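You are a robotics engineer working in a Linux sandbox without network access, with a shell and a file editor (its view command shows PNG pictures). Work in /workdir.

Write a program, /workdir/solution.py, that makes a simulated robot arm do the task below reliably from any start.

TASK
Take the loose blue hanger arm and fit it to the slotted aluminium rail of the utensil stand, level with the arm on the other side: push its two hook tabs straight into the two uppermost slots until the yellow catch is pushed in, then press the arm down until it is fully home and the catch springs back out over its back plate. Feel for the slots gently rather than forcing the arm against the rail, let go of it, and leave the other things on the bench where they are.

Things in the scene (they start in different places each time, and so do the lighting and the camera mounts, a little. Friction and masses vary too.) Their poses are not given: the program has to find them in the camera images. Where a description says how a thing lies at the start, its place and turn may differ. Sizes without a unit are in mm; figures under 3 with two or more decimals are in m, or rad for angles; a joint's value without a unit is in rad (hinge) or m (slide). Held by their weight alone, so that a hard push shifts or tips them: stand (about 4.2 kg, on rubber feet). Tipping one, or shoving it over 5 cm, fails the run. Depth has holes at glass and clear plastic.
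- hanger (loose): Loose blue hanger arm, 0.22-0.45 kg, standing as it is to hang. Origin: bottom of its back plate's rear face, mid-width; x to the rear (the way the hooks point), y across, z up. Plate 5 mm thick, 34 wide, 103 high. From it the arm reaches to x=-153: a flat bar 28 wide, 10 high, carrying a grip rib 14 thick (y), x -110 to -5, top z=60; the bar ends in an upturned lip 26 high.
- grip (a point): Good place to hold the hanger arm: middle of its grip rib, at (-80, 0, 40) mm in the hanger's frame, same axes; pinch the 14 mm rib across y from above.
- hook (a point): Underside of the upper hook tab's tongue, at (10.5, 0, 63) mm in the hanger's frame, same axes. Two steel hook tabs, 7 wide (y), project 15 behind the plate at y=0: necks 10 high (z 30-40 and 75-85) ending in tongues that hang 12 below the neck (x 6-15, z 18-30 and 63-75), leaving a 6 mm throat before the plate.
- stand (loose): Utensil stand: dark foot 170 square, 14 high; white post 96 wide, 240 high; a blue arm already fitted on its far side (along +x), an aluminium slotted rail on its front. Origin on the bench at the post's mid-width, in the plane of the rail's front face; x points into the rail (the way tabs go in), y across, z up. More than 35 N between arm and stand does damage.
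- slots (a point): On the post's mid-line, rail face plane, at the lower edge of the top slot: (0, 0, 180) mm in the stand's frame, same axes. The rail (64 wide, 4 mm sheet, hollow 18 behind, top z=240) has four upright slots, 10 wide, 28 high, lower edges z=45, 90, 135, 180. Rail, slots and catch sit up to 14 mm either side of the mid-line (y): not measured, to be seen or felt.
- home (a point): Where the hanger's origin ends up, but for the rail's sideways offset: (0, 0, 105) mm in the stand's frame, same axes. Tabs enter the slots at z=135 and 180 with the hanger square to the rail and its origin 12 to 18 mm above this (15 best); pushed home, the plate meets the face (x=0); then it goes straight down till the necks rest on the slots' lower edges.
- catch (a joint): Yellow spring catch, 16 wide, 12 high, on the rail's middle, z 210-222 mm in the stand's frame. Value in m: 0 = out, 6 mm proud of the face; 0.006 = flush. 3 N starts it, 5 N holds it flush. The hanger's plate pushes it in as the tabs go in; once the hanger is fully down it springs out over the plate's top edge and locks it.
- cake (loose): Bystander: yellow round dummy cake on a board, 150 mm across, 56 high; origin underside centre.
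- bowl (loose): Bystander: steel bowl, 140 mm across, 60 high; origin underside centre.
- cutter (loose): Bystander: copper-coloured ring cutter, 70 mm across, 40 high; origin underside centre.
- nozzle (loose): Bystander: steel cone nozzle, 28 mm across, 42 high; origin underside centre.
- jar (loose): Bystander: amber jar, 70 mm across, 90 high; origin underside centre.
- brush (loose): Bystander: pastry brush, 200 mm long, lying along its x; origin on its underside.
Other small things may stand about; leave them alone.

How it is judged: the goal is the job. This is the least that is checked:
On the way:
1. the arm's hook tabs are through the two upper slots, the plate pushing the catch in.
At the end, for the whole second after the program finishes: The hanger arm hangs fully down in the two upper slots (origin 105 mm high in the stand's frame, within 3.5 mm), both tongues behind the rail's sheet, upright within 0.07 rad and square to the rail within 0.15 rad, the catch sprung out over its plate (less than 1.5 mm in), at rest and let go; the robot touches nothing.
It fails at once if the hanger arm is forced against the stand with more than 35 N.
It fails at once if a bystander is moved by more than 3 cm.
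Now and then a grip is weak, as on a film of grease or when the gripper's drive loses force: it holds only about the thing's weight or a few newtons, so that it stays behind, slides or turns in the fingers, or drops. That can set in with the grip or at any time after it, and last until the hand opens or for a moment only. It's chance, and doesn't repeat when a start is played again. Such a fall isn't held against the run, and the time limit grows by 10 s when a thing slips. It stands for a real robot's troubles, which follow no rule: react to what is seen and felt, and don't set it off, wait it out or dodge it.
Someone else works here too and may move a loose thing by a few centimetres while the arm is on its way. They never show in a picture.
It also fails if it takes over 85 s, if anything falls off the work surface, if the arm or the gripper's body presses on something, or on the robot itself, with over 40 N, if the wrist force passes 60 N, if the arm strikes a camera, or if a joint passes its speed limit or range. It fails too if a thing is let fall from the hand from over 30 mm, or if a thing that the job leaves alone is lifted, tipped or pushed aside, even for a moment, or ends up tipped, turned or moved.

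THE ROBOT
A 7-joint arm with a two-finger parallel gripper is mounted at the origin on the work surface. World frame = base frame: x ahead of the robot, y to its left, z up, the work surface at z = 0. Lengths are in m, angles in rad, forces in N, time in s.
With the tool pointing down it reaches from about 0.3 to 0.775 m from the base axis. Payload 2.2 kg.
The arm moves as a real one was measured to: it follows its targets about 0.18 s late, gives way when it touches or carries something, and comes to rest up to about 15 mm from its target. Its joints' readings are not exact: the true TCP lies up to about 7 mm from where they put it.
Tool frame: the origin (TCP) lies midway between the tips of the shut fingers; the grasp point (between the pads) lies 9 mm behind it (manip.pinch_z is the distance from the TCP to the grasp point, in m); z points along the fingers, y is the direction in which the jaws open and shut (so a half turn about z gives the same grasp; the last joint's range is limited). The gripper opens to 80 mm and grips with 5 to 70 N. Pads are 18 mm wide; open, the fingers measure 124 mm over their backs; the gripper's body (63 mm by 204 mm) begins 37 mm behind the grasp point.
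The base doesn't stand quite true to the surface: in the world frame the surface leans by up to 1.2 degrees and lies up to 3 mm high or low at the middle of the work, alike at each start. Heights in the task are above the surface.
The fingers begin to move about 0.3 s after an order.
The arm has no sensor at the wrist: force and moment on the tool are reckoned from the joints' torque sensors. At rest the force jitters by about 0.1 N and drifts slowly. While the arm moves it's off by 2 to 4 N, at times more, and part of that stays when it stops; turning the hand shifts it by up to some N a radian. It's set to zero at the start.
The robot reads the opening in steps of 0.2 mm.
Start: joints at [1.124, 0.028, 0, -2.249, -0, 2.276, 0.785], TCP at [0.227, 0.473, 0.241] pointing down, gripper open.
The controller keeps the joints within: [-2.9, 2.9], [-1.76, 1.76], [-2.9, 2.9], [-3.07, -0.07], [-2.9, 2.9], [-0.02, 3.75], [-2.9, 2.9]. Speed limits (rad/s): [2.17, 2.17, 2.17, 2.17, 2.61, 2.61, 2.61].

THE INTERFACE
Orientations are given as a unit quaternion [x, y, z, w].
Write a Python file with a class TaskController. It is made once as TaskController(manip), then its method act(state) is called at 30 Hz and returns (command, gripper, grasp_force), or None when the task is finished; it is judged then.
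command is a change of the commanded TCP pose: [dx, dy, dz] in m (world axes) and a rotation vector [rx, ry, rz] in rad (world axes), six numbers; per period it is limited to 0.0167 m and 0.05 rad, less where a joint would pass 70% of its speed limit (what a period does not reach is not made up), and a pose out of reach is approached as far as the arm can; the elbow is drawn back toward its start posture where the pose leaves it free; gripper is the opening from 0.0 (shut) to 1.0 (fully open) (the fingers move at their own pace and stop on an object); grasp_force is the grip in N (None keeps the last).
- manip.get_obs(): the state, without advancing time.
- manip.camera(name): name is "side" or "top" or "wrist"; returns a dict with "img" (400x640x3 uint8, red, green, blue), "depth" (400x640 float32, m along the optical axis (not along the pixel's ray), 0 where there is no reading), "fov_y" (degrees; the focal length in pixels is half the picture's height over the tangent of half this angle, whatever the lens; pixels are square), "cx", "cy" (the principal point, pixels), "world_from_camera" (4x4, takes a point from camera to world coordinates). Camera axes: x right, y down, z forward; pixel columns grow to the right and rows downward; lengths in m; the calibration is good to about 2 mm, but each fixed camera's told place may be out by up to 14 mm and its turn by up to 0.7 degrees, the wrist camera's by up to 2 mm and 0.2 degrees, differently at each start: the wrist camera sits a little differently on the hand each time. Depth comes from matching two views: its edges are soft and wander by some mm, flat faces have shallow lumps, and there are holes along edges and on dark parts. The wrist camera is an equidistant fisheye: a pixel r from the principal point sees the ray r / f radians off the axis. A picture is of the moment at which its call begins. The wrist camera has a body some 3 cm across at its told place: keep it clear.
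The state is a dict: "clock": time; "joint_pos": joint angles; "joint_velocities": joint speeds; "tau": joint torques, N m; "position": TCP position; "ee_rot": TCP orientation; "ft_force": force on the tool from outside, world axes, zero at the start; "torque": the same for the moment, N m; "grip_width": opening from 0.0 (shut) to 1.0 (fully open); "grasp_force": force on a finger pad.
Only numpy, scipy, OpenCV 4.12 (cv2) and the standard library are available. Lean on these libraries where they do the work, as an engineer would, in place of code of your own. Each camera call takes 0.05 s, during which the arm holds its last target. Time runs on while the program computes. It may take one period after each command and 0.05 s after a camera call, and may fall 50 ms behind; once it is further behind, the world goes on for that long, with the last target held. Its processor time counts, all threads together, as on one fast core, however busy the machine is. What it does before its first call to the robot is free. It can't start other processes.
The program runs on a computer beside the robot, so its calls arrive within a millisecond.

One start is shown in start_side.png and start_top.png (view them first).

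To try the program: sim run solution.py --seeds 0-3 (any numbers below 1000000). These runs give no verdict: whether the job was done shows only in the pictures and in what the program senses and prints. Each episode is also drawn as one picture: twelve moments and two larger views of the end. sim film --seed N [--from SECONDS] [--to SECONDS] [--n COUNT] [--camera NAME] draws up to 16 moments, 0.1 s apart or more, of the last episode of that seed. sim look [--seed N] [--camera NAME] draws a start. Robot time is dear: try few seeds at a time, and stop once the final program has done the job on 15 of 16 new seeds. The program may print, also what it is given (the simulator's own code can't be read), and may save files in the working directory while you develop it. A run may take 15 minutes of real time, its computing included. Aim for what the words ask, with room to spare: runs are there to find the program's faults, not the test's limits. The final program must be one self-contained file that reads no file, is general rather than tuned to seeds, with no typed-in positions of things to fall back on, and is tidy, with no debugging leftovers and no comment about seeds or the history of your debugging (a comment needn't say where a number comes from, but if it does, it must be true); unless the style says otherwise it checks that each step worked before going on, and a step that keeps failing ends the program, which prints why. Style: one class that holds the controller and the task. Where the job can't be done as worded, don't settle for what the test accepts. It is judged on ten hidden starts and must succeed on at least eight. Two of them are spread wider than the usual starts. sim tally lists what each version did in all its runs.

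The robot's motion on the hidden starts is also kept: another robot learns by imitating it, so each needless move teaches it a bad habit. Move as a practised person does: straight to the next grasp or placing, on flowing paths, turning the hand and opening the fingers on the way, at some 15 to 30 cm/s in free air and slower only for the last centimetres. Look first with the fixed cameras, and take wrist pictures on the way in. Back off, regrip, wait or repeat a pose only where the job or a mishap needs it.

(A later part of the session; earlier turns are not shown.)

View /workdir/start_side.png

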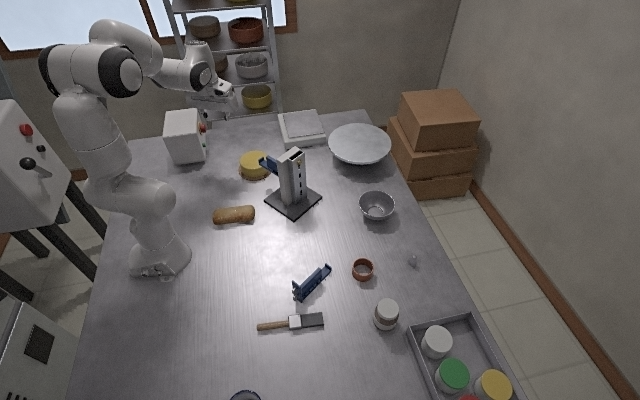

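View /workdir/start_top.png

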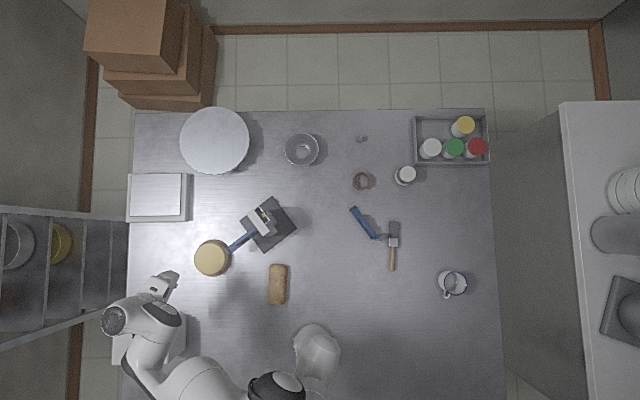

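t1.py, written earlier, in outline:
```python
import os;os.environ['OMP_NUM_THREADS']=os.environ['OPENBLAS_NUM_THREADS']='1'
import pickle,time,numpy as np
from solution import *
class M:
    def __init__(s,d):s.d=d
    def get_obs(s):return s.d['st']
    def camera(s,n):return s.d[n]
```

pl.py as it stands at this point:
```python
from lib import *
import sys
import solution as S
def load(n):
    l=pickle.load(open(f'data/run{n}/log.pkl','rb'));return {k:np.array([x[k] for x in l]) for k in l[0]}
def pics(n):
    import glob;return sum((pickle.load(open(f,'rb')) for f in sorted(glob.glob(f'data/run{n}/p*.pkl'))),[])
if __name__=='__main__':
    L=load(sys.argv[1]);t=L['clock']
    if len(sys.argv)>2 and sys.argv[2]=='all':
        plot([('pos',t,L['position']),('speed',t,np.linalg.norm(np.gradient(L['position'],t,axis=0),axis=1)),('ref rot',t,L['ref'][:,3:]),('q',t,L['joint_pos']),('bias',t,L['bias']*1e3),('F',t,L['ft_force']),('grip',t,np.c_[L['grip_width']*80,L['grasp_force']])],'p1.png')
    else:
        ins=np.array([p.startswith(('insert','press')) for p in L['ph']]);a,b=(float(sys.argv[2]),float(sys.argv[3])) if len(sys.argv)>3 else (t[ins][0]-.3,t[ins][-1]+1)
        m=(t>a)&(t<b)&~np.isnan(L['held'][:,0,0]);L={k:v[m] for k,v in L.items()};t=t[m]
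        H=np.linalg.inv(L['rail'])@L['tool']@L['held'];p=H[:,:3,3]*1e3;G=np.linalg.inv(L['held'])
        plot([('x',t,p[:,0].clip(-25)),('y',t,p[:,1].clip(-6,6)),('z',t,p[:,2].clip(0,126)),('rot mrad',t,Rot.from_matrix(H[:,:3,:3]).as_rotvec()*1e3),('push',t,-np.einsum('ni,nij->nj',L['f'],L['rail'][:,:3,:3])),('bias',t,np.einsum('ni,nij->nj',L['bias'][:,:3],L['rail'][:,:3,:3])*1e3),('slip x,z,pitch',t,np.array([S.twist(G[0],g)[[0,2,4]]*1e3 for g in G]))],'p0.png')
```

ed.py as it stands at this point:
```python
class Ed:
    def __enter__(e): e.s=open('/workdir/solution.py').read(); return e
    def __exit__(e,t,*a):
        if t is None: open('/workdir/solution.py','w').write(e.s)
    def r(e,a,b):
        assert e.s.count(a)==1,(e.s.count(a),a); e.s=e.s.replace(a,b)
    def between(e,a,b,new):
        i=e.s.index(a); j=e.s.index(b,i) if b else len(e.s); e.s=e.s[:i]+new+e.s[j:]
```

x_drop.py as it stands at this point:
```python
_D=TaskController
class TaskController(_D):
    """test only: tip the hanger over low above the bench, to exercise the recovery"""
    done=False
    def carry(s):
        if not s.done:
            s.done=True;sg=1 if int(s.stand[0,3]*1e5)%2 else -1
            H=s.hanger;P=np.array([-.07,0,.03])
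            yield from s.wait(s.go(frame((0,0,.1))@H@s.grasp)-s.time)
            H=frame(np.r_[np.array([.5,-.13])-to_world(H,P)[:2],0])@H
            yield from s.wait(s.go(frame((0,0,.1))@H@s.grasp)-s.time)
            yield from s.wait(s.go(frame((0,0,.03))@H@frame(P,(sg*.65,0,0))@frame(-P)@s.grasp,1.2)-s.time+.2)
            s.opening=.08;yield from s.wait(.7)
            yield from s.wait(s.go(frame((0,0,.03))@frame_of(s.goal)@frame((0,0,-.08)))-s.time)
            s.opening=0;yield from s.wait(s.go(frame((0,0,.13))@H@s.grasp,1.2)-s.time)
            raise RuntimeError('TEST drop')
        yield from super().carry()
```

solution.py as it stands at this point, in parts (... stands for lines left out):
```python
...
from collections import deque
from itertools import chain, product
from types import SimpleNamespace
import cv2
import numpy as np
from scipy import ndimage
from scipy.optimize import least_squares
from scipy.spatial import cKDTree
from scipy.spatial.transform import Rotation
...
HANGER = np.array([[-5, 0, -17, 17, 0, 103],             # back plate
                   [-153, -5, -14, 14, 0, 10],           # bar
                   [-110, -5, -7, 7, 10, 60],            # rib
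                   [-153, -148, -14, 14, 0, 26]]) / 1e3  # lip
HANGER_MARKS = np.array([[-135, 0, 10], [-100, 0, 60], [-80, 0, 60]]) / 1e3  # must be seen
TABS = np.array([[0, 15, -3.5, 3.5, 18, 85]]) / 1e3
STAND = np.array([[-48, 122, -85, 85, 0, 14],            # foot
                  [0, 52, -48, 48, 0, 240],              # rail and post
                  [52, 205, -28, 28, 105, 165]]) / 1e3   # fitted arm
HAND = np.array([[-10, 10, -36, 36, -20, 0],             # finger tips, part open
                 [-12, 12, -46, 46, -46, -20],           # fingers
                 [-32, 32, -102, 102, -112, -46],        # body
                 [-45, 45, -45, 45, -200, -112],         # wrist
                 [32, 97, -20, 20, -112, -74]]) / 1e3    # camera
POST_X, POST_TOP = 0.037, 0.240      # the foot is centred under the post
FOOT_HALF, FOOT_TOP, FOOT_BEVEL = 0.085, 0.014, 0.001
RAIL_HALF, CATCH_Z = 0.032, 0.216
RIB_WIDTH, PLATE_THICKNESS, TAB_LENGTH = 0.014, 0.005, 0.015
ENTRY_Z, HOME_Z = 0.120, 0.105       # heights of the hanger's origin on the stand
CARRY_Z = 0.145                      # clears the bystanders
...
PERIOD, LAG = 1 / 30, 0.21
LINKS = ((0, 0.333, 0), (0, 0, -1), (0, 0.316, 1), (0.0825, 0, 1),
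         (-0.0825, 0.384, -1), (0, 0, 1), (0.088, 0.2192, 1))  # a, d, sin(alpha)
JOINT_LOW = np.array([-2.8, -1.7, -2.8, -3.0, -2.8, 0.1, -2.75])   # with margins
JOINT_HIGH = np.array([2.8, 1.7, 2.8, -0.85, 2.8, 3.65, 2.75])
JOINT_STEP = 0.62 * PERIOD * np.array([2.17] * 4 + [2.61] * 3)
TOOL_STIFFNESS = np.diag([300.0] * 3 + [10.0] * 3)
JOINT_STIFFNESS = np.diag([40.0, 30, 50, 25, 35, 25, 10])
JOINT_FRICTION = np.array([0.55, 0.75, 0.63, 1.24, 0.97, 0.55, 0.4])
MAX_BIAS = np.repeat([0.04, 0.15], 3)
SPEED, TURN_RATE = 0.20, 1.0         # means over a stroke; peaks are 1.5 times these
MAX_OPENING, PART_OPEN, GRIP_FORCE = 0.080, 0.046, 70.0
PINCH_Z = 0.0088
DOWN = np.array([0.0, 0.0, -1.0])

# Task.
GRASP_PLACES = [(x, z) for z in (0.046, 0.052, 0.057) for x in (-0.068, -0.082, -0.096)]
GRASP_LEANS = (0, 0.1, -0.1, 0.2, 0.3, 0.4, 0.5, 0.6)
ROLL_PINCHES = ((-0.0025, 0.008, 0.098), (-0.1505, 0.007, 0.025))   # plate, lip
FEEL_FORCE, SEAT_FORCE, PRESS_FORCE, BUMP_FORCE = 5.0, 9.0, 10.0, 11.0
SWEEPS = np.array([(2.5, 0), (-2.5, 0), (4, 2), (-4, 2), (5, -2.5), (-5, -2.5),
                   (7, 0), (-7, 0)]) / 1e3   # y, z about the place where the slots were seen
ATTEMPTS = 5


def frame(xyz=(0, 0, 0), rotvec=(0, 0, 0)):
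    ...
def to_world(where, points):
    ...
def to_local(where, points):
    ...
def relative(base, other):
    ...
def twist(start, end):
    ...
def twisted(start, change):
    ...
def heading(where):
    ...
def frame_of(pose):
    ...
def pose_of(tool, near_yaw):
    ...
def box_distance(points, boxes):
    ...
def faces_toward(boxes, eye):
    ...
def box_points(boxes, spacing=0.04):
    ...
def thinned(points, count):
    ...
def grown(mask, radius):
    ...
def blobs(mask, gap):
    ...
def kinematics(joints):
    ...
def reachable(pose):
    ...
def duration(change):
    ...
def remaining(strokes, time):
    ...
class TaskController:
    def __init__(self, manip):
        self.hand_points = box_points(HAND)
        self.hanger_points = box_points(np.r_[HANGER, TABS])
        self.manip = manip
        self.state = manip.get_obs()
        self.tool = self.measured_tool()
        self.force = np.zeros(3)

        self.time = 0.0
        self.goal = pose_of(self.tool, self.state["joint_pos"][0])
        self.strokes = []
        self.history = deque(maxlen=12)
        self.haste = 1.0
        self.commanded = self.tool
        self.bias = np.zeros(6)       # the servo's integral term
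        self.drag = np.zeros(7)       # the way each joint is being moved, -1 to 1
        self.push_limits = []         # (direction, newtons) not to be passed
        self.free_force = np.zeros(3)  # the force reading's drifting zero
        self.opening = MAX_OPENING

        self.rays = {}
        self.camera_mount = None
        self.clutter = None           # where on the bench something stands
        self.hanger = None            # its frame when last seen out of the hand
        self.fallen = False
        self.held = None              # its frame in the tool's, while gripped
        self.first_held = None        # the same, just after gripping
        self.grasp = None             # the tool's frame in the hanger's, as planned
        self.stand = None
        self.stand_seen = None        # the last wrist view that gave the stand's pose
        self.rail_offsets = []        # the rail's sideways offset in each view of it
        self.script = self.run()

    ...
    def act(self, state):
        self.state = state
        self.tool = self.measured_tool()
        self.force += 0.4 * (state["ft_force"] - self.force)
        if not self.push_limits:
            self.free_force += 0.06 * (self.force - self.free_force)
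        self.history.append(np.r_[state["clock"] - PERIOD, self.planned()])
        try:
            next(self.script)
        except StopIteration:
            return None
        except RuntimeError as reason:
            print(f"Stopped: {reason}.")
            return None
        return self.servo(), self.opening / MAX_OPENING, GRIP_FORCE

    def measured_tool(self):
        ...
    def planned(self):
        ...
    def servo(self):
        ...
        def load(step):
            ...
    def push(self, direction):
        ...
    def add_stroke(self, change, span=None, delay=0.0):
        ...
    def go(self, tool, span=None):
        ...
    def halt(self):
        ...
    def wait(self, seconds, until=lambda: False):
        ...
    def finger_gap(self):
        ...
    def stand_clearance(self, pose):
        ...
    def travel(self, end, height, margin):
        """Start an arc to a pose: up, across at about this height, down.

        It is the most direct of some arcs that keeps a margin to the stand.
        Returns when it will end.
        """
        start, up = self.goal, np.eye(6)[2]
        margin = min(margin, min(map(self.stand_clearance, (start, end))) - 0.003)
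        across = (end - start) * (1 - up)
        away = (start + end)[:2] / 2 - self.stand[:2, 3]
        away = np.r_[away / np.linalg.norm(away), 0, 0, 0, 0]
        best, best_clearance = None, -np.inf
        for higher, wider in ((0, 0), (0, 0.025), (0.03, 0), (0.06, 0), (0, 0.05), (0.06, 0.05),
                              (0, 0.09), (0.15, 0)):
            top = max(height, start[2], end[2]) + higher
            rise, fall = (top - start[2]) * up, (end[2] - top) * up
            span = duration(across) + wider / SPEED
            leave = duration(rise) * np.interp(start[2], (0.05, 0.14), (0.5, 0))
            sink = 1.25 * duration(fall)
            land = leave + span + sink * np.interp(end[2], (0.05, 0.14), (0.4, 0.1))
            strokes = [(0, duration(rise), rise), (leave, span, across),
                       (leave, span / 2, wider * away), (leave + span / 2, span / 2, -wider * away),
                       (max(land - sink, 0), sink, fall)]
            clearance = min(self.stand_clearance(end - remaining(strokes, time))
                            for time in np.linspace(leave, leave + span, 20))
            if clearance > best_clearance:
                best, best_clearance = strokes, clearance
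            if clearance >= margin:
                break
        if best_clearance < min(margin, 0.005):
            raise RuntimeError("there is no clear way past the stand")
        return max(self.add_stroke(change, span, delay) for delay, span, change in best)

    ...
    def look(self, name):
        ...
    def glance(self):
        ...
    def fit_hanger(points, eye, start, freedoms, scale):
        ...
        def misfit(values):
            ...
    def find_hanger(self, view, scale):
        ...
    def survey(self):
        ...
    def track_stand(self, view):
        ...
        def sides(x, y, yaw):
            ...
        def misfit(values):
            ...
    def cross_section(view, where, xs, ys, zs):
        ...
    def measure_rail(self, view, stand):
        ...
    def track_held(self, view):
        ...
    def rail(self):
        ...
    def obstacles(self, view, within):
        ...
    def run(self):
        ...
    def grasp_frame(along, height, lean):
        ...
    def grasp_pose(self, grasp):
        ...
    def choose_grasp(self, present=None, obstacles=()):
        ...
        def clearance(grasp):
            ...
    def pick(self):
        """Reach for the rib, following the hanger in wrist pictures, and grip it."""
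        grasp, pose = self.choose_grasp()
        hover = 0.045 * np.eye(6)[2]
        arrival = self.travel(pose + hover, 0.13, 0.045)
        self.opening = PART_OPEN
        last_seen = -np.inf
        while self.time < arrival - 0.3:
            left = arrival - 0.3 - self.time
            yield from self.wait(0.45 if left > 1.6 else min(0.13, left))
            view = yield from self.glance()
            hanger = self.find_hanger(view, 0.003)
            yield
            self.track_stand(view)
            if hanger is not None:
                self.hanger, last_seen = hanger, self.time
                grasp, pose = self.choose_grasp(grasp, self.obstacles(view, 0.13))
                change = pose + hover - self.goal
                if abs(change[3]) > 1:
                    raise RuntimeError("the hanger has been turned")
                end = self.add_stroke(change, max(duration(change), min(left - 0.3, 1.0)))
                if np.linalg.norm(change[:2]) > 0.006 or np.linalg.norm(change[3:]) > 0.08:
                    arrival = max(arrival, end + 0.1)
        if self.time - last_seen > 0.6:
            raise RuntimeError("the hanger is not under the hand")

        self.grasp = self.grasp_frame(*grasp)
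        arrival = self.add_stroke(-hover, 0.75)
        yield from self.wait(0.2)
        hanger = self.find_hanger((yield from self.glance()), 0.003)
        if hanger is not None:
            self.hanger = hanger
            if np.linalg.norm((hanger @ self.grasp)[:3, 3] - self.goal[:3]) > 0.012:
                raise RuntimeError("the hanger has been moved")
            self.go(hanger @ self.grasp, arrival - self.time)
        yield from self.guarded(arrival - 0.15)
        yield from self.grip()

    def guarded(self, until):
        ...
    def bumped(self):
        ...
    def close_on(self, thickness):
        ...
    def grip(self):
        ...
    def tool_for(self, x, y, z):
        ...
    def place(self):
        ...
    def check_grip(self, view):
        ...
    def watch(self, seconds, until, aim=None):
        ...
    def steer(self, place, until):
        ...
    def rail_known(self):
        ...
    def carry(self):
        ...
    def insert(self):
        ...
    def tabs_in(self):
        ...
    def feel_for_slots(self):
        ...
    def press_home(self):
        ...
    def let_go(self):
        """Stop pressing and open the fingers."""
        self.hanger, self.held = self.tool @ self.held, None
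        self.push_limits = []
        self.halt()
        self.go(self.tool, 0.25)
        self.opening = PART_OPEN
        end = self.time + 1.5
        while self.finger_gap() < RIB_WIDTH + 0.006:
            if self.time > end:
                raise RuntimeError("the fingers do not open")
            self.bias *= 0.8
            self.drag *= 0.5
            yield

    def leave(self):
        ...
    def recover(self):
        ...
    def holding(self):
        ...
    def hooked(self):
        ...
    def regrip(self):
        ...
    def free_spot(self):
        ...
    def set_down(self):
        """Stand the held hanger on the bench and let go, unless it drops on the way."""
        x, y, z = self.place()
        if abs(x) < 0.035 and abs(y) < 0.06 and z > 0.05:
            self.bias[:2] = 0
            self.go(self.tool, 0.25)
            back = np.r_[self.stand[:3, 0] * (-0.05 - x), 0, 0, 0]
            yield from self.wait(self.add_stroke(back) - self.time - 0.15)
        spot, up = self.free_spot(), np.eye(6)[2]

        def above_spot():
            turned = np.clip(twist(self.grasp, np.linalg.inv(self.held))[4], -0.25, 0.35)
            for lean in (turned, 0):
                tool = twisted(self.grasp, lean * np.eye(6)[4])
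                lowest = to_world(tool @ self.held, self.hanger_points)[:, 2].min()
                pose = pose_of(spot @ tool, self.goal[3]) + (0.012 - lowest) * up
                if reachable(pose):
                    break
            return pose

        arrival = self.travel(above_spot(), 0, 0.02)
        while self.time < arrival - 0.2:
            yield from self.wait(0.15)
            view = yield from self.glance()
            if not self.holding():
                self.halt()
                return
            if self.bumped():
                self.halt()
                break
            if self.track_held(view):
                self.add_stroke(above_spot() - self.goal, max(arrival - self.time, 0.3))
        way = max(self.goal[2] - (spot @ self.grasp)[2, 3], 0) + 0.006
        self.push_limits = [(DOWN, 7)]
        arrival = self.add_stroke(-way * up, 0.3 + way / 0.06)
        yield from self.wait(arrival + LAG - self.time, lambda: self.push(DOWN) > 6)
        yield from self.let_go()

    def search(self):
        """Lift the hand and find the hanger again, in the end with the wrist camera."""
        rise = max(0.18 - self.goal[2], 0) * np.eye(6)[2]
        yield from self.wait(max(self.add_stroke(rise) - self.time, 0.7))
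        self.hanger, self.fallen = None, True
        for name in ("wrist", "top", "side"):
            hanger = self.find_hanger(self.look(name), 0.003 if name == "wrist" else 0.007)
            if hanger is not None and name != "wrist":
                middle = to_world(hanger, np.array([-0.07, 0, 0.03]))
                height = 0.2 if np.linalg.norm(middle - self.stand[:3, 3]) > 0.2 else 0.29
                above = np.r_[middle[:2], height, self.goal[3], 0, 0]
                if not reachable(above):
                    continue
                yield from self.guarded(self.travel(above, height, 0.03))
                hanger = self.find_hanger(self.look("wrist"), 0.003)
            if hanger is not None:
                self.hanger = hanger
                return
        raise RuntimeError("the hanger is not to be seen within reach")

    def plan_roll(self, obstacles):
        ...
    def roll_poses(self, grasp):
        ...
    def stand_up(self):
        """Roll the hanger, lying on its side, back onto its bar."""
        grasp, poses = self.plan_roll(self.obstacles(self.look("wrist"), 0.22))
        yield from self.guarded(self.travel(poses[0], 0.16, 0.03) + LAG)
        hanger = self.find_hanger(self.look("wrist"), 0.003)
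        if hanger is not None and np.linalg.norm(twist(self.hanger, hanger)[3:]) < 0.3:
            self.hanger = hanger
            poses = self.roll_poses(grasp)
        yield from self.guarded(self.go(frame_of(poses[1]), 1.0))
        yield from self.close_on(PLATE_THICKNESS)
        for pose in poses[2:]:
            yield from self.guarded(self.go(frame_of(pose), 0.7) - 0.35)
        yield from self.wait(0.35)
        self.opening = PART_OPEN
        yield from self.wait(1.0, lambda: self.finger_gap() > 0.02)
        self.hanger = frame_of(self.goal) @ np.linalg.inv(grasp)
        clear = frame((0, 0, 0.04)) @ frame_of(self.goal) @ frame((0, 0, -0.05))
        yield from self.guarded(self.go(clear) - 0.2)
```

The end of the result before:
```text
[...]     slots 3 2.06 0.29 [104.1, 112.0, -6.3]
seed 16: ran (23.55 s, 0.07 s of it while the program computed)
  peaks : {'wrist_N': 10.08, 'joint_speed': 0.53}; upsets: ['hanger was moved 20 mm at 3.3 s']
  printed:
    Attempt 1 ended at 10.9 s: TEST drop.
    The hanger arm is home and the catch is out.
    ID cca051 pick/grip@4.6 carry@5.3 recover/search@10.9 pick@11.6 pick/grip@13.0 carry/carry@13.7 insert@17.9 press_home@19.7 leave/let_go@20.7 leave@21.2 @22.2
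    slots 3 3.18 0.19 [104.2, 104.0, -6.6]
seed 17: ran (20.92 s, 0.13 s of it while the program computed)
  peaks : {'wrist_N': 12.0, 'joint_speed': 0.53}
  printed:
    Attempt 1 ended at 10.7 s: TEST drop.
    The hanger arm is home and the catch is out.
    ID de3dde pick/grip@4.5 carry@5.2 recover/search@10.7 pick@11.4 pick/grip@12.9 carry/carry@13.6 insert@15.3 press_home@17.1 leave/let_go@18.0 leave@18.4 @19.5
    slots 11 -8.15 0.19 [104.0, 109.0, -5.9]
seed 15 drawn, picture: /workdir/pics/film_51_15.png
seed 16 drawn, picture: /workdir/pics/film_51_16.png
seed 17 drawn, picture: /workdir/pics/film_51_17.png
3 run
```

```bash
cd /workdir; sed -i 's/frame((0,0,.03))@H@frame(P,(sg\*.65/frame((0,0,.055))@H@frame(P,(sg*1.0/; s/@s.grasp,1.2)-s.time+.2/@s.grasp,1.6)-s.time+.2/' x_drop.py; ./dev.sh 15-16 x_drop.py
```

```text
seed 15: ran (23.85 s)
  peaks : {'wrist_N': 10.18, 'joint_speed': 0.59}
  printed:
    Attempt 1 ended at 11.9 s: TEST drop.
    The hanger arm is home and the catch is out.
    ID 51f486 pick/grip@4.5 carry@5.2 recover/search@11.9 pick@12.7 pick/grip@14.1 carry/carry@14.8 insert@18.3 press_home@20.1 leave/let_go@21.0 leave@21.5 @22.5
    slots 3 1.64 0.1 [104.1, 117.0, -6.2]
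seed 16: ran (25.09 s, 0.09 s of it while the program computed)
  peaks : {'wrist_N': 15.45, 'joint_speed': 0.7}; upsets: ['hanger was moved 20 mm at 3.2 s']
  printed:
    Attempt 1 ended at 12.0 s: TEST drop.
    The hanger arm is home and the catch is out.
    ID cca051 pick/grip@4.5 carry@5.2 recover/search@12.0 pick@12.8 pick/grip@14.2 carry/carry@14.9 insert@19.3 press_home@21.1 leave/let_go@22.1 leave@22.6 @23.6
    slots 2 3.29 0.06 [104.4, 119.0, -6.1]
seed 15 drawn, picture: /workdir/pics/film_53_15.png
seed 16 drawn, picture: /workdir/pics/film_53_16.png
2 run
```

```bash
cd /workdir; sim film --seed 15 --from 8.2 --to 10.6 --n 12 --camera wrist; cp $(ls -t pics/* | head -1) m.png
```

View /workdir/m.png

```text
picture: /workdir/pics/part_0_15.png
```

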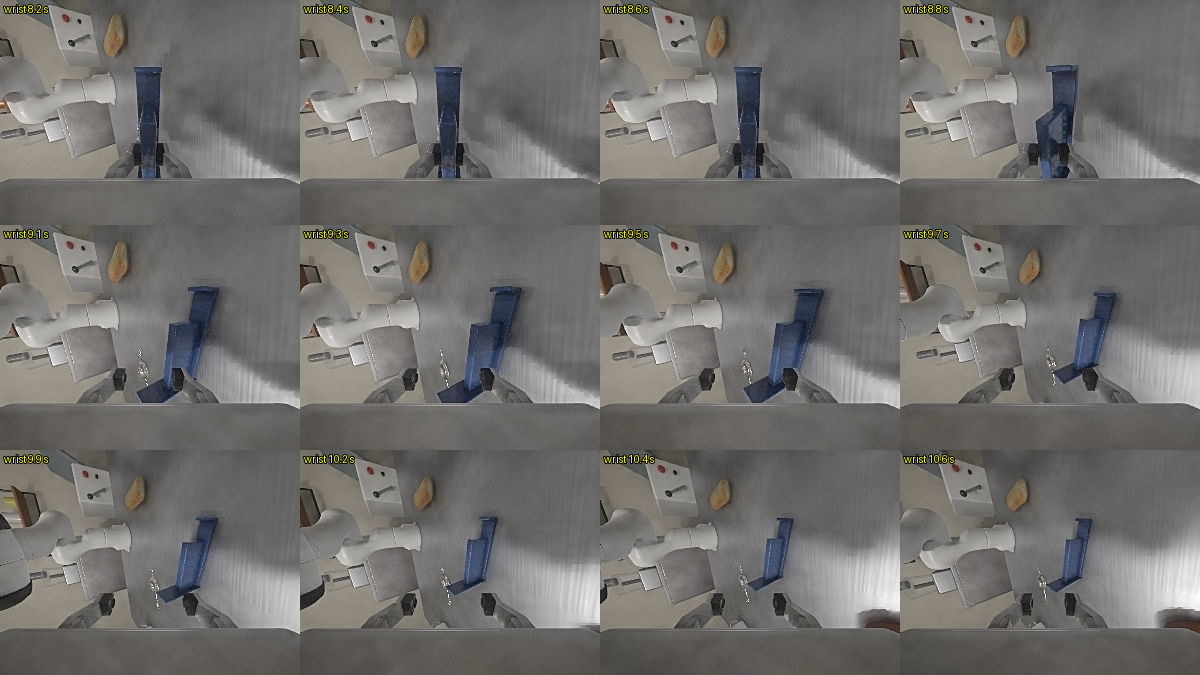

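```bash
cd /workdir; cat > x_drop.py <<'E'
_D=TaskController
class TaskController(_D):
    """test only: push the hanger over, to exercise the recovery"""
    done=False
    def carry(s):
        if not s.done:
            s.done=True;sg=1 if int(s.stand[0,3]*1e5)%2 else -1
            H=s.hanger;P=np.array([-.07,sg*.05,.03])
            yield from s.wait(s.go(frame((0,0,.1))@H@s.grasp)-s.time)
            H=frame(np.r_[np.array([.5,-.14])-to_world(H,P)[:2],0])@H
            yield from s.wait(s.go(frame((0,0,.1))@H@s.grasp)-s.time)
            yield from s.wait(s.go(H@s.grasp)-s.time)
            s.opening=.06;yield from s.wait(.6)
            yield from s.wait(s.go(H@frame((0,0,.014))@s.grasp)-s.time)
            yield from s.wait(s.go(H@frame((0,sg*.09,.018))@s.grasp,.6)-s.time)
            yield from s.wait(s.go(H@frame((0,sg*.06,.13))@s.grasp)-s.time-.3)
            s.opening=0;yield from s.wait(1.1)
            raise RuntimeError('TEST drop')
        yield from super().carry()
E
./dev.sh 15-16 x_drop.py
```

```text
seed 15: ran (22.38 s)
  peaks : {'wrist_N': 17.18, 'joint_speed': 0.53}
  printed:
    Attempt 1 ended at 10.4 s: TEST drop.
    The hanger arm is home and the catch is out.
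    ID 51f486 pick/grip@4.5 carry@5.2 recover/search@10.4 pick@11.2 pick/grip@12.6 carry/carry@13.3 insert@16.8 press_home@18.6 leave/let_go@19.5 leave@20.0 @21.0
    slots 4 2.12 0.35 [104.0, 108.0, -6.2]
seed 16: ran (23.29 s, 0.17 s of it while the program computed)
  peaks : {'wrist_N': 22.9, 'joint_speed': 0.53}; upsets: ['hanger was moved 20 mm at 3.3 s']
  printed:
    Attempt 1 ended at 10.6 s: TEST drop.
    The hanger arm is home and the catch is out.
    ID cca051 pick/grip@4.6 carry@5.3 recover/search@10.6 pick@11.4 pick/grip@12.8 carry/carry@13.5 insert@17.5 press_home@19.4 leave/let_go@20.3 leave@20.8 @21.8
    slots 3 3.2 0.07 [104.4, 115.0, -6.3]
seed 15 drawn, picture: /workdir/pics/film_55_15.png
seed 16 drawn, picture: /workdir/pics/film_55_16.png
2 run
```

```bash
cd /workdir; cat > x_drop.py <<'E'
_D=TaskController
class TaskController(_D):
    """test only: lay the hanger on its side, to exercise the recovery"""
    done=False
    def carry(s):
        if not s.done:
            s.done=True;H0=s.hanger;ok=[]
            for sg,jaw in product((1,-1),(1,-1)):
                H=frame(np.r_[np.array([.49,-.14])-to_world(H0,np.array([-.07,-sg*.05,.03]))[:2],0])@H0
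                e=np.array([0,-.016*sg,0]);s.hanger=H@frame(e,(sg*1.57,0,0))@frame(-e)
                d,j=np.array([0,-sg*np.cos(.75),-np.sin(.75)]),np.array([jaw,0,0]);g=frame((-.0025,sg*.008,.098)+PINCH_Z*d);g[:3,:3]=np.c_[np.cross(j,d),j,d]
                P=s.roll_poses(g)
                if all(map(reachable,P)):ok.append((abs(P[0][3]-s.goal[3]),H,P))
            _,H,P=min(ok,key=lambda a:a[0]);up=np.eye(6)[2]
            w=lambda t:s.wait(t-s.time)
            for T in(frame((0,0,.1))@H0,frame((0,0,.1))@H,H): yield from w(s.go(T@s.grasp))
            s.opening=.046;yield from s.wait(.5);held,s.held=s.held,None
            yield from w(s.add_stroke(.11*up));yield from w(s.add_stroke(P[-1]+.05*up-s.goal));yield from w(s.add_stroke(P[-1]-s.goal))
            s.opening=0;yield from s.wait(.9)
            for p in P[-2:0:-1]: yield from w(s.go(frame_of(p),.7)-.35)
            yield from s.wait(.3);s.opening=.046;yield from s.wait(.6);yield from w(s.go(frame_of(P[0]+.05*up)))
            s.opening=0;yield from w(s.go(frame((0,0,.14))@H@s.grasp));s.held=held
            raise RuntimeError('TEST drop')
        yield from super().carry()
E
./dev.sh 15-16 x_drop.py
```

```text
seed 15: ran (6.57 s)
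  peaks : {'wrist_N': 2.97, 'joint_speed': 0.31}
  printed:
    Traceback (most recent call last):
      File "/workdir/dev.py", line 1042, in act
        try: r=super().act(st)
               ~~~~~~~~~~~^^^^
      File "/workdir/dev.py", line 247, in act
        next(self.script)
        ~~~~^^^^^^^^^^^^^
      File "/workdir/dev.py", line 635, in run
        yield from step()
      File "/workdir/dev.py", line 1069, in carry
        _,H,P=min(ok,key=lambda a:a[0]);up=np.eye(6)[2]
              ~~~^^^^^^^^^^^^^^^^^^^^^^
    ValueError: min() iterable argument is empty
    ID 51f486 pick/grip@4.5 @5.2
    slots 1 0.0 0.0 []
seed 16: ran (39.76 s, 0.31 s of it while the program computed)
  peaks : {'wrist_N': 21.24, 'joint_speed': 0.7}; upsets: ['hanger was moved 20 mm at 3.3 s']
  printed:
    Attempt 1 ended at 17.7 s: TEST drop.
    The hanger arm is home and the catch is out.
    ID cca051 pick/grip@4.6 carry@5.3 recover/search@17.7 stand_up@18.4 pick@26.2 pick/grip@29.1 carry/carry@29.8 insert@34.0 press_home@35.9 leave/let_go@36.8 leave@37.3 @38.3
    slots 3 3.31 0.31 [104.3, 110.0, -6.2]
seed 15 drawn, picture: /workdir/pics/film_57_15.png
seed 16 drawn, picture: /workdir/pics/film_57_16.png
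2 run
```

```bash
cd /workdir; sim film --seed 16 --from 18 --to 29.5 --n 16 --camera wrist; cp $(ls -t pics/* | head -1) m.png; cat > t6.py <<'E'
from t1 import *
c=TaskController(M(pickle.load(open('data/start2.pkl','rb'))));c.survey();c.goal=np.array([.5,-.1,.2,-.5,0,0])
for r in(.45,.55,.65):
  for sg in(1,-1):
    s=''
    for a in range(0,360,15):
        c.hanger=frame((r,-.13,.016),(0,0,np.radians(a)))@frame(rotvec=(sg*np.pi/2,0,0))@frame((.07,0,-.03))
        try:g,p=c.plan_roll(np.zeros((0,3)));s+='P' if g[0,3]>-.05 else 'L'
        except RuntimeError:s+='.'
    print(r,sg,s)
for x,y in((.38,-.05),(.42,-.2),(.5,-.15),(.6,-.3),(.68,-.1),(.66,-.35)):
    s=[]
    for a in range(-30,90,5):
        c.goal=np.array([.227,.473,.24,1.124,0,0]);c.hanger=frame((x,y,0),(0,0,np.radians(a)))@frame((.07,0,0))
        try:g,p=c.choose_grasp();s.append(f'{g[2]*10:2.0f}'+'-+'[int(p[3]>0)])
        except RuntimeError:s.append(' X ')
    print(x,y,*s)
E
python3 t6.py; python3 pl.py 16 all; wc -l solution.py
```

View /workdir/m.png

View /workdir/p1.png

```text
picture: /workdir/pics/part_1_16.png
0.45 1 PPPPP.LPPPPPPPPLPPPPPPPP
0.45 -1 PPPLPPLLPPPPPPPL..PPPPPP
0.55 1 PPLLP..LPPLLPPPP...PPPPP
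0.55 -1 LPLPP...PPPPPPPLL.PPLLPP
0.65 1 LLLL...LPPPLPPP......LLP
0.65 -1 PLL.....PPPPPPPPL...LLLL
0.38 -0.05  0+  0+  0+  0+  0+  0+  0+  0+  0+  0+ -1+  2-  1-  1-  1-  1-  1-  1-  1-  0-  0-  0-  0-  0-
0.42 -0.2  0+  0+  0+  0+  0+  0+ -1+  2-  2-  2-  2-  1-  1-  1-  1-  0-  0-  0-  0-  0-  0-  0-  0-  0-
0.5 -0.15  0+  0+  0+  0+  0+  0+  0+  0+ -1+  3-  3-  2-  2-  2-  1-  1-  1-  0-  0-  0-  0-  0-  0-  0-
0.6 -0.3  0+  0+  0+  0+  0+  0+  5-  4-  4-  3-  3-  2-  2-  1-  1-  0-  0-  0-  0-  0-  0-  0-  0-  0-
0.68 -0.1  0+  0+  0+  0+  0+  0+  0+  0+  0+ -1+  5-  4-  4-  3-  3-  2-  2-  1-  0-  0-  0-  0-  0-  0-
0.66 -0.35  0+  0+  0+  0+  0+ -1+  5-  5-  5-  4-  3-  3-  2-  1-  0-  0-  0-  0-  0-  0-  0-  0-  0-  0-
1030 solution.py
```

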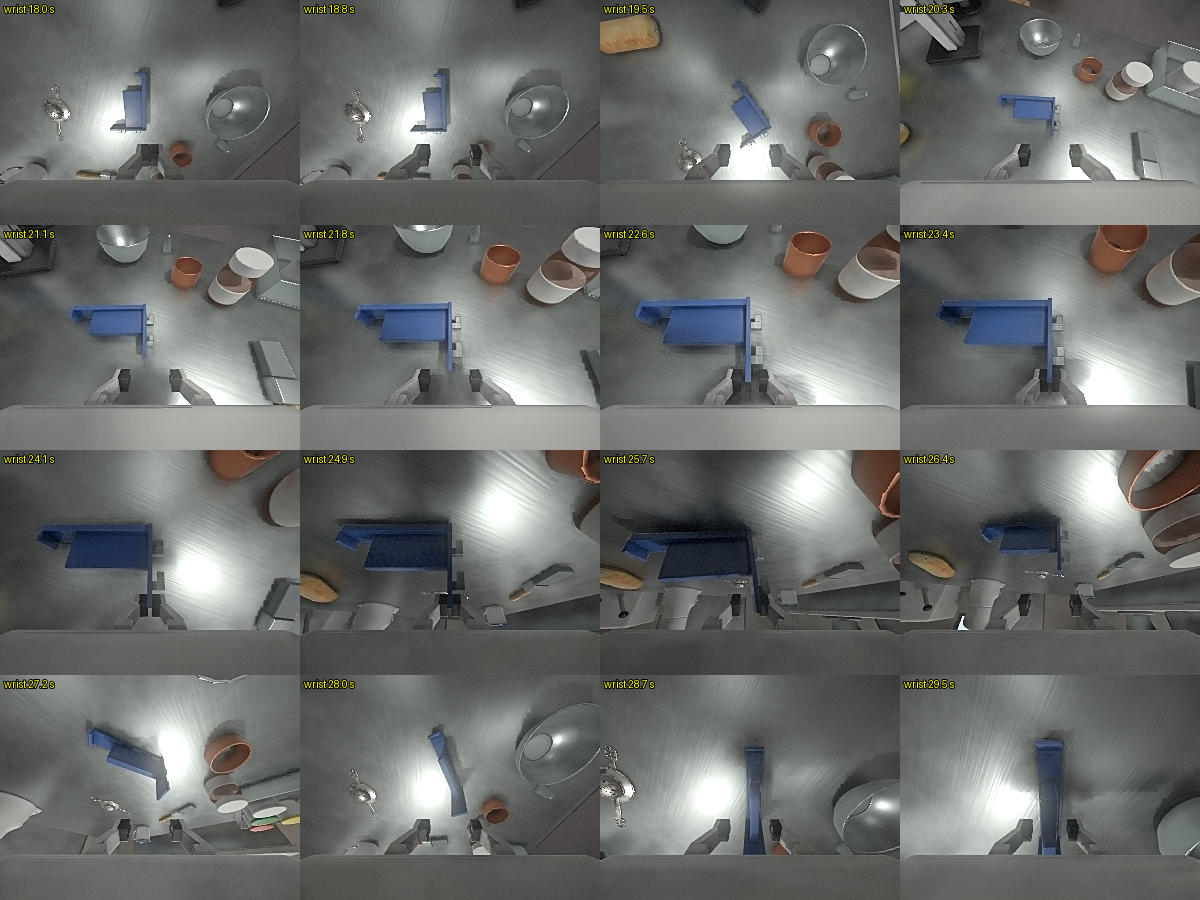

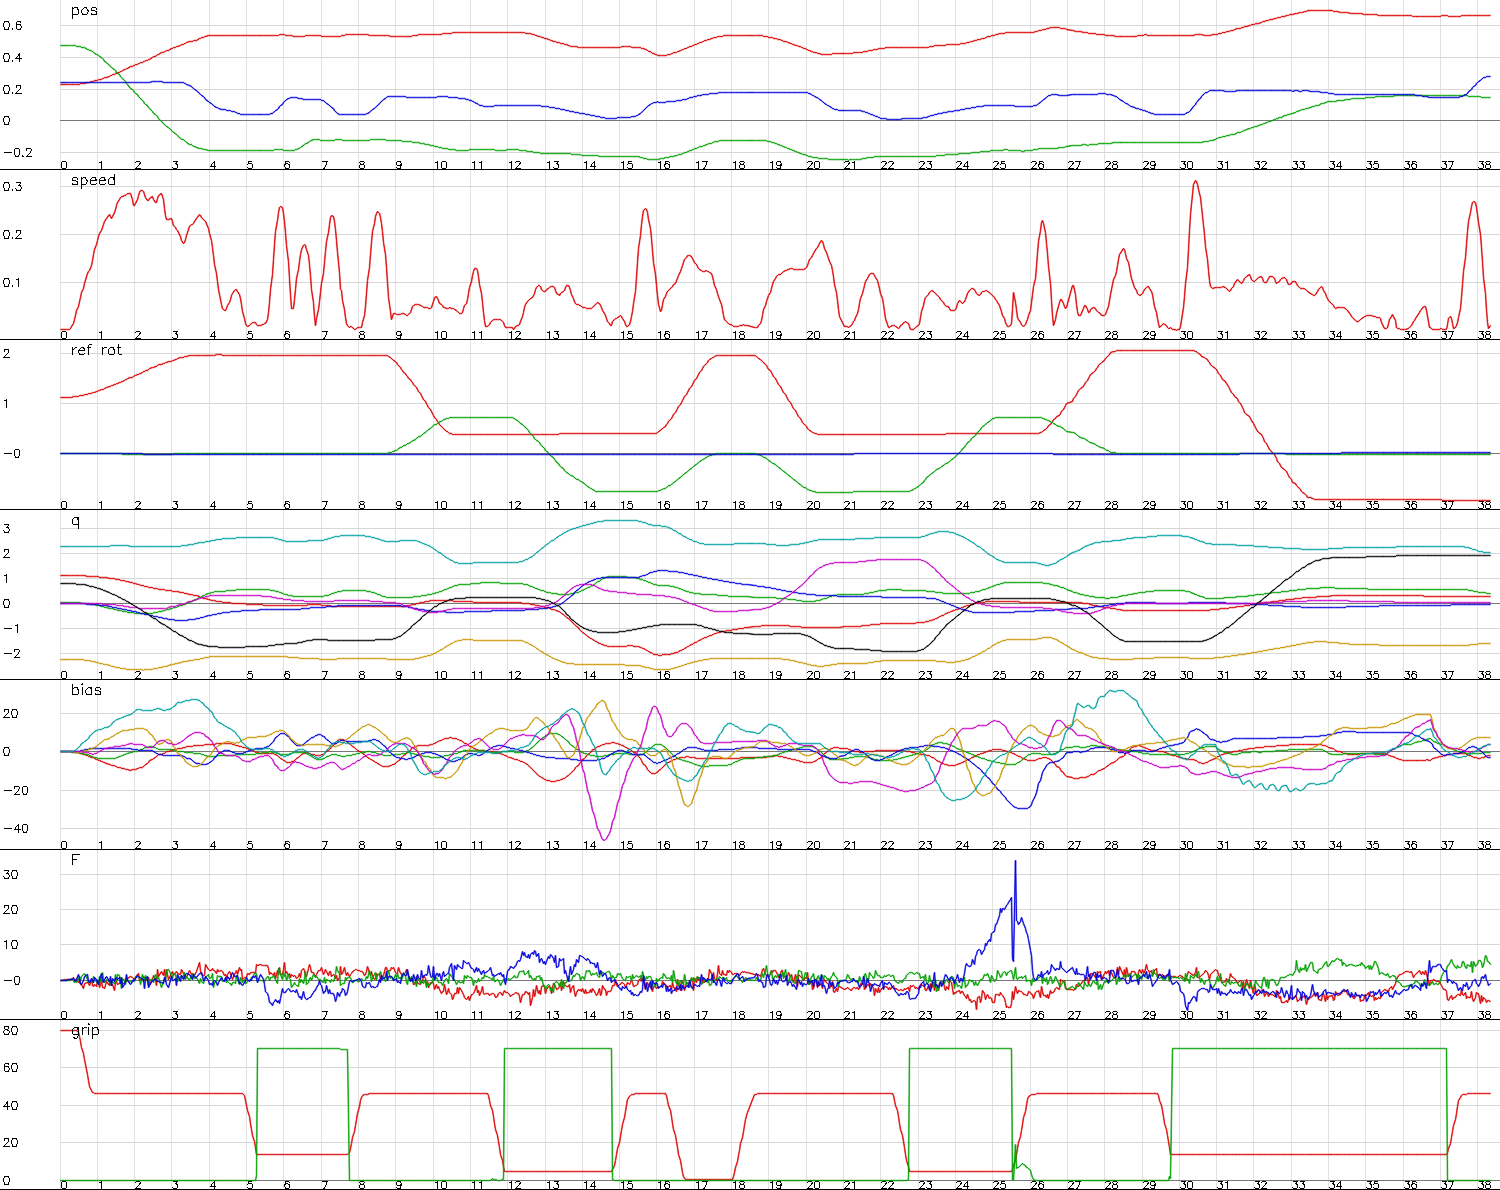

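```bash
cd /workdir; python3 - <<'E'
from ed import Ed
with Ed() as e:
    e.r("        for pose in poses[2:]:\n            yield from self.guarded(self.go(frame_of(pose), 0.7) - 0.35)","        self.push_limits = [(DOWN, 2)]\n        for pose in poses[2:]:\n            yield from self.guarded(self.go(frame_of(pose + 0.003 * UP), 0.7) - 0.35)")
    e.r("        self.hanger = frame_of(self.goal) @ np.linalg.inv(grasp)\n","        self.hanger, self.push_limits = frame_of(self.goal) @ np.linalg.inv(grasp), []\n")
    e.r("(-0.0025, 0.008, 0.098)","(-0.0025, 0.010, 0.099)")
    e.r("self.go(frame_of(poses[1]), 1.0))","self.go(frame_of(poses[1]), 1.2))")
    e.r("DOWN = np.array([0.0, 0.0, -1.0])\n","DOWN = np.array([0.0, 0.0, -1.0])    # a direction\nUP = np.eye(6)[2]                    # a change of pose\n")
    e.r("start, up = self.goal, np.eye(6)[2]","start = self.goal");e.r("spot, up = self.free_spot(), np.eye(6)[2]","spot = self.free_spot()")
    e.s=e.s.replace("* np.eye(6)[2]","* UP").replace("* up","* UP").replace("(1 - up)","(1 - UP)")
    e.r("            self.free_force += 0.06 * (self.force - self.free_force)\n","            self.free_force += 0.06 * (self.force - self.free_force)\n            self.free_bias = self.bias.copy()\n")
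    e.r("        self.drag = np.zeros(7)","        self.free_bias = np.zeros(6)\n        self.drag = np.zeros(7)")
    e.r("        self.opening = PART_OPEN\n        end = self.time + 1.5\n","        self.opening = PART_OPEN\n        end, unloaded = self.time + 1.5, self.free_bias * (1 - UP)\n")
    e.r("self.bias *= 0.8","self.bias += 0.2 * (unloaded - self.bias)")
    e.r("self.bias[:2] = 0","self.bias = self.free_bias")
    e.r("np.repeat([0.04, 0.15], 3)","np.repeat([0.05, 0.4], 3)")
E
for s in 0-1 19-23 27 29; do ./dev.sh $s | grep -v drawn; done; python3 sm.py 0 1 19 20 21 22 23 27 29
```

```text
seed 0: ran (13.42 s, 0.16 s of it while the program computed)
  peaks : {'wrist_N': 10.53, 'joint_speed': 0.36}
  printed:
    The hanger arm is home and the catch is out.
    ID 1f70e9 pick/grip@4.9 carry@5.6 insert@7.8 press_home@9.6 leave/let_go@10.5 leave@11.0 @12.0
    slots 6 9.02 0.24 [104.9, 128.0, -6.4]
seed 1: ran (15.74 s, 0.07 s of it while the program computed)
  peaks : {'wrist_N': 14.64, 'joint_speed': 0.53}
  printed:
    The hanger arm is home and the catch is out.
    ID 8eb2a9 pick/grip@5.5 carry@6.2 insert@9.7 press_home@12.0 leave/let_go@12.9 leave@13.4 @14.4
    slots 7 -5.2 0.26 [104.9, 146.0, -5.8]
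2 run
seed 19: ran (14.15 s)
  peaks : {'wrist_N': 11.45, 'joint_speed': 0.53}
  printed:
    The hanger arm is home and the catch is out.
    ID a902d2 pick/grip@4.9 carry@5.6 insert@8.6 press_home@10.4 leave/let_go@11.3 leave@11.8 @12.8
    slots 2 -5.88 0.11 [104.9, 119.0, -5.8]
seed 20: ran (14.07 s)
  peaks : {'wrist_N': 12.41, 'joint_speed': 0.45}; upsets: ['hanger was moved 26 mm at 3.4 s']
  printed:
    The hanger arm is home and the catch is out.
    ID 06b29e pick/grip@4.9 carry@5.6 insert@8.5 press_home@10.3 leave/let_go@11.2 leave@11.7 @12.7
    slots 6 -2.66 0.36 [104.0, 122.0, -6.7]
seed 21: ran (13.47 s, 0.09 s of it while the program computed)
  peaks : {'wrist_N': 11.33, 'joint_speed': 0.53}
  printed:
    The hanger arm is home and the catch is out.
    ID 2ba540 pick/grip@4.2 carry@4.9 insert@7.8 press_home@9.6 leave/let_go@10.5 leave@11.0 @12.0
    slots 4 3.57 0.52 [103.7, 116.0, -5.6]
seed 22: ran (14.4 s)
  peaks : {'wrist_N': 10.19, 'joint_speed': 0.55}
  printed:
    The hanger arm is home and the catch is out.
    ID f6d513 pick/grip@5.1 carry@5.8 insert@8.9 press_home@10.7 leave/let_go@11.5 leave@12.0 @13.1
    slots 3 -0.6 0.85 [104.5, 106.0, -6.8]
seed 23: ran (16.27 s)
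  peaks : {'wrist_N': 11.71, 'joint_speed': 0.54}; upsets: ['hanger was moved 27 mm at 3.4 s']
  printed:
    The hanger arm is home and the catch is out.
    ID 3bf8e3 pick/grip@5.0 carry@5.7 insert@10.7 press_home@12.5 leave/let_go@13.4 leave@13.9 @14.9
    slots 5 -1.1 0.21 [103.9, 105.0, -5.7]
5 run
seed 27: ran (18.47 s)
  peaks : {'wrist_N': 12.61, 'joint_speed': 0.35}; upsets: ['hanger was moved 32 mm at 3.1 s']
  printed:
    Attempt 1 ended at 8.0 s: the hanger slipped in the fingers.
    The hanger arm is home and the catch is out.
    ID 37ef36 pick/grip@4.9 carry@5.6 recover/set_down@8.0 recover/set_down/let_go@9.8 recover@10.2 regrip@10.3 regrip/grip@10.6 carry@11.3 insert@12.9 press_home@14.7 leave/let_go@15.6 leave@16.1 @17.1
    slots 5 12.32 0.22 [103.9, 105.0, -5.5]
1 run
seed 29: ran (14.13 s)
  peaks : {'wrist_N': 9.82, 'joint_speed': 0.32}
  printed:
    The hanger arm is home and the catch is out.
    ID 2efff1 pick/grip@5.1 carry@5.8 insert@8.6 press_home@10.4 leave/let_go@11.3 leave@11.8 @12.8
    slots 5 -10.2 0.39 [104.1, 120.0, -5.7]
1 run
0 entry yz [ -0.4 119.8] rot [-0.5 -0.2  2.6] t_thru 0.17 vmax 0.29 clear 46 42 q7 2.61 q4 -1.77 grasp [-66.9  33.7] lean -0.01
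1 entry yz [ -2.3 118.2] rot [-6.1  7.7 10.1] t_thru 0.23 vmax 0.30 clear 80 20 q7 2.85 q4 -0.52 grasp [-64.8  37. ] lean 0.29
19 entry yz [  0.7 120.5] rot [-0.1  0.3 -2.1] t_thru 0.13 vmax 0.31 clear 80 36 q7 2.12 q4 -1.85 grasp [-68.8  35.7] lean -0.01
20 entry yz [ -0.3 119.7] rot [-2.2 -1.4  1.6] t_thru 0.13 vmax 0.30 clear 94 43 q7 2.70 q4 -1.28 grasp [-65.4  36.1] lean 0.19
21 entry yz [  0.5 120.9] rot [-0.8  0.2 -1.9] t_thru 0.17 vmax 0.30 clear 51 36 q7 2.10 q4 -2.00 grasp [-69.3  35.4] lean -0.00
22 entry yz [  0.4 119.6] rot [ 1.4  2.4 -1.7] t_thru 0.17 vmax 0.31 clear 94 36 q7 1.74 q4 -1.40 grasp [-95.5  37. ] lean -0.01
23 entry yz [  0.5 119.9] rot [-0.5 -0.3 -1.6] t_thru 0.13 vmax 0.30 clear 68 40 q7 2.67 q4 -1.63 grasp [-64.6  37.5] lean -0.00
27 entry yz [  0.2 120.6] rot [-2.5 -2.6 -4.1] t_thru 0.17 vmax 0.29 clear 56 35 q7 2.64 q4 -1.59 grasp [-67.5  38. ] lean 0.09
29 entry yz [  0.3 119.9] rot [-0.3  0.6 -0.6] t_thru 0.13 vmax 0.31 clear 84 39 q7 2.03 q4 -1.88 grasp [-73.1  37.3] lean -0.01
```

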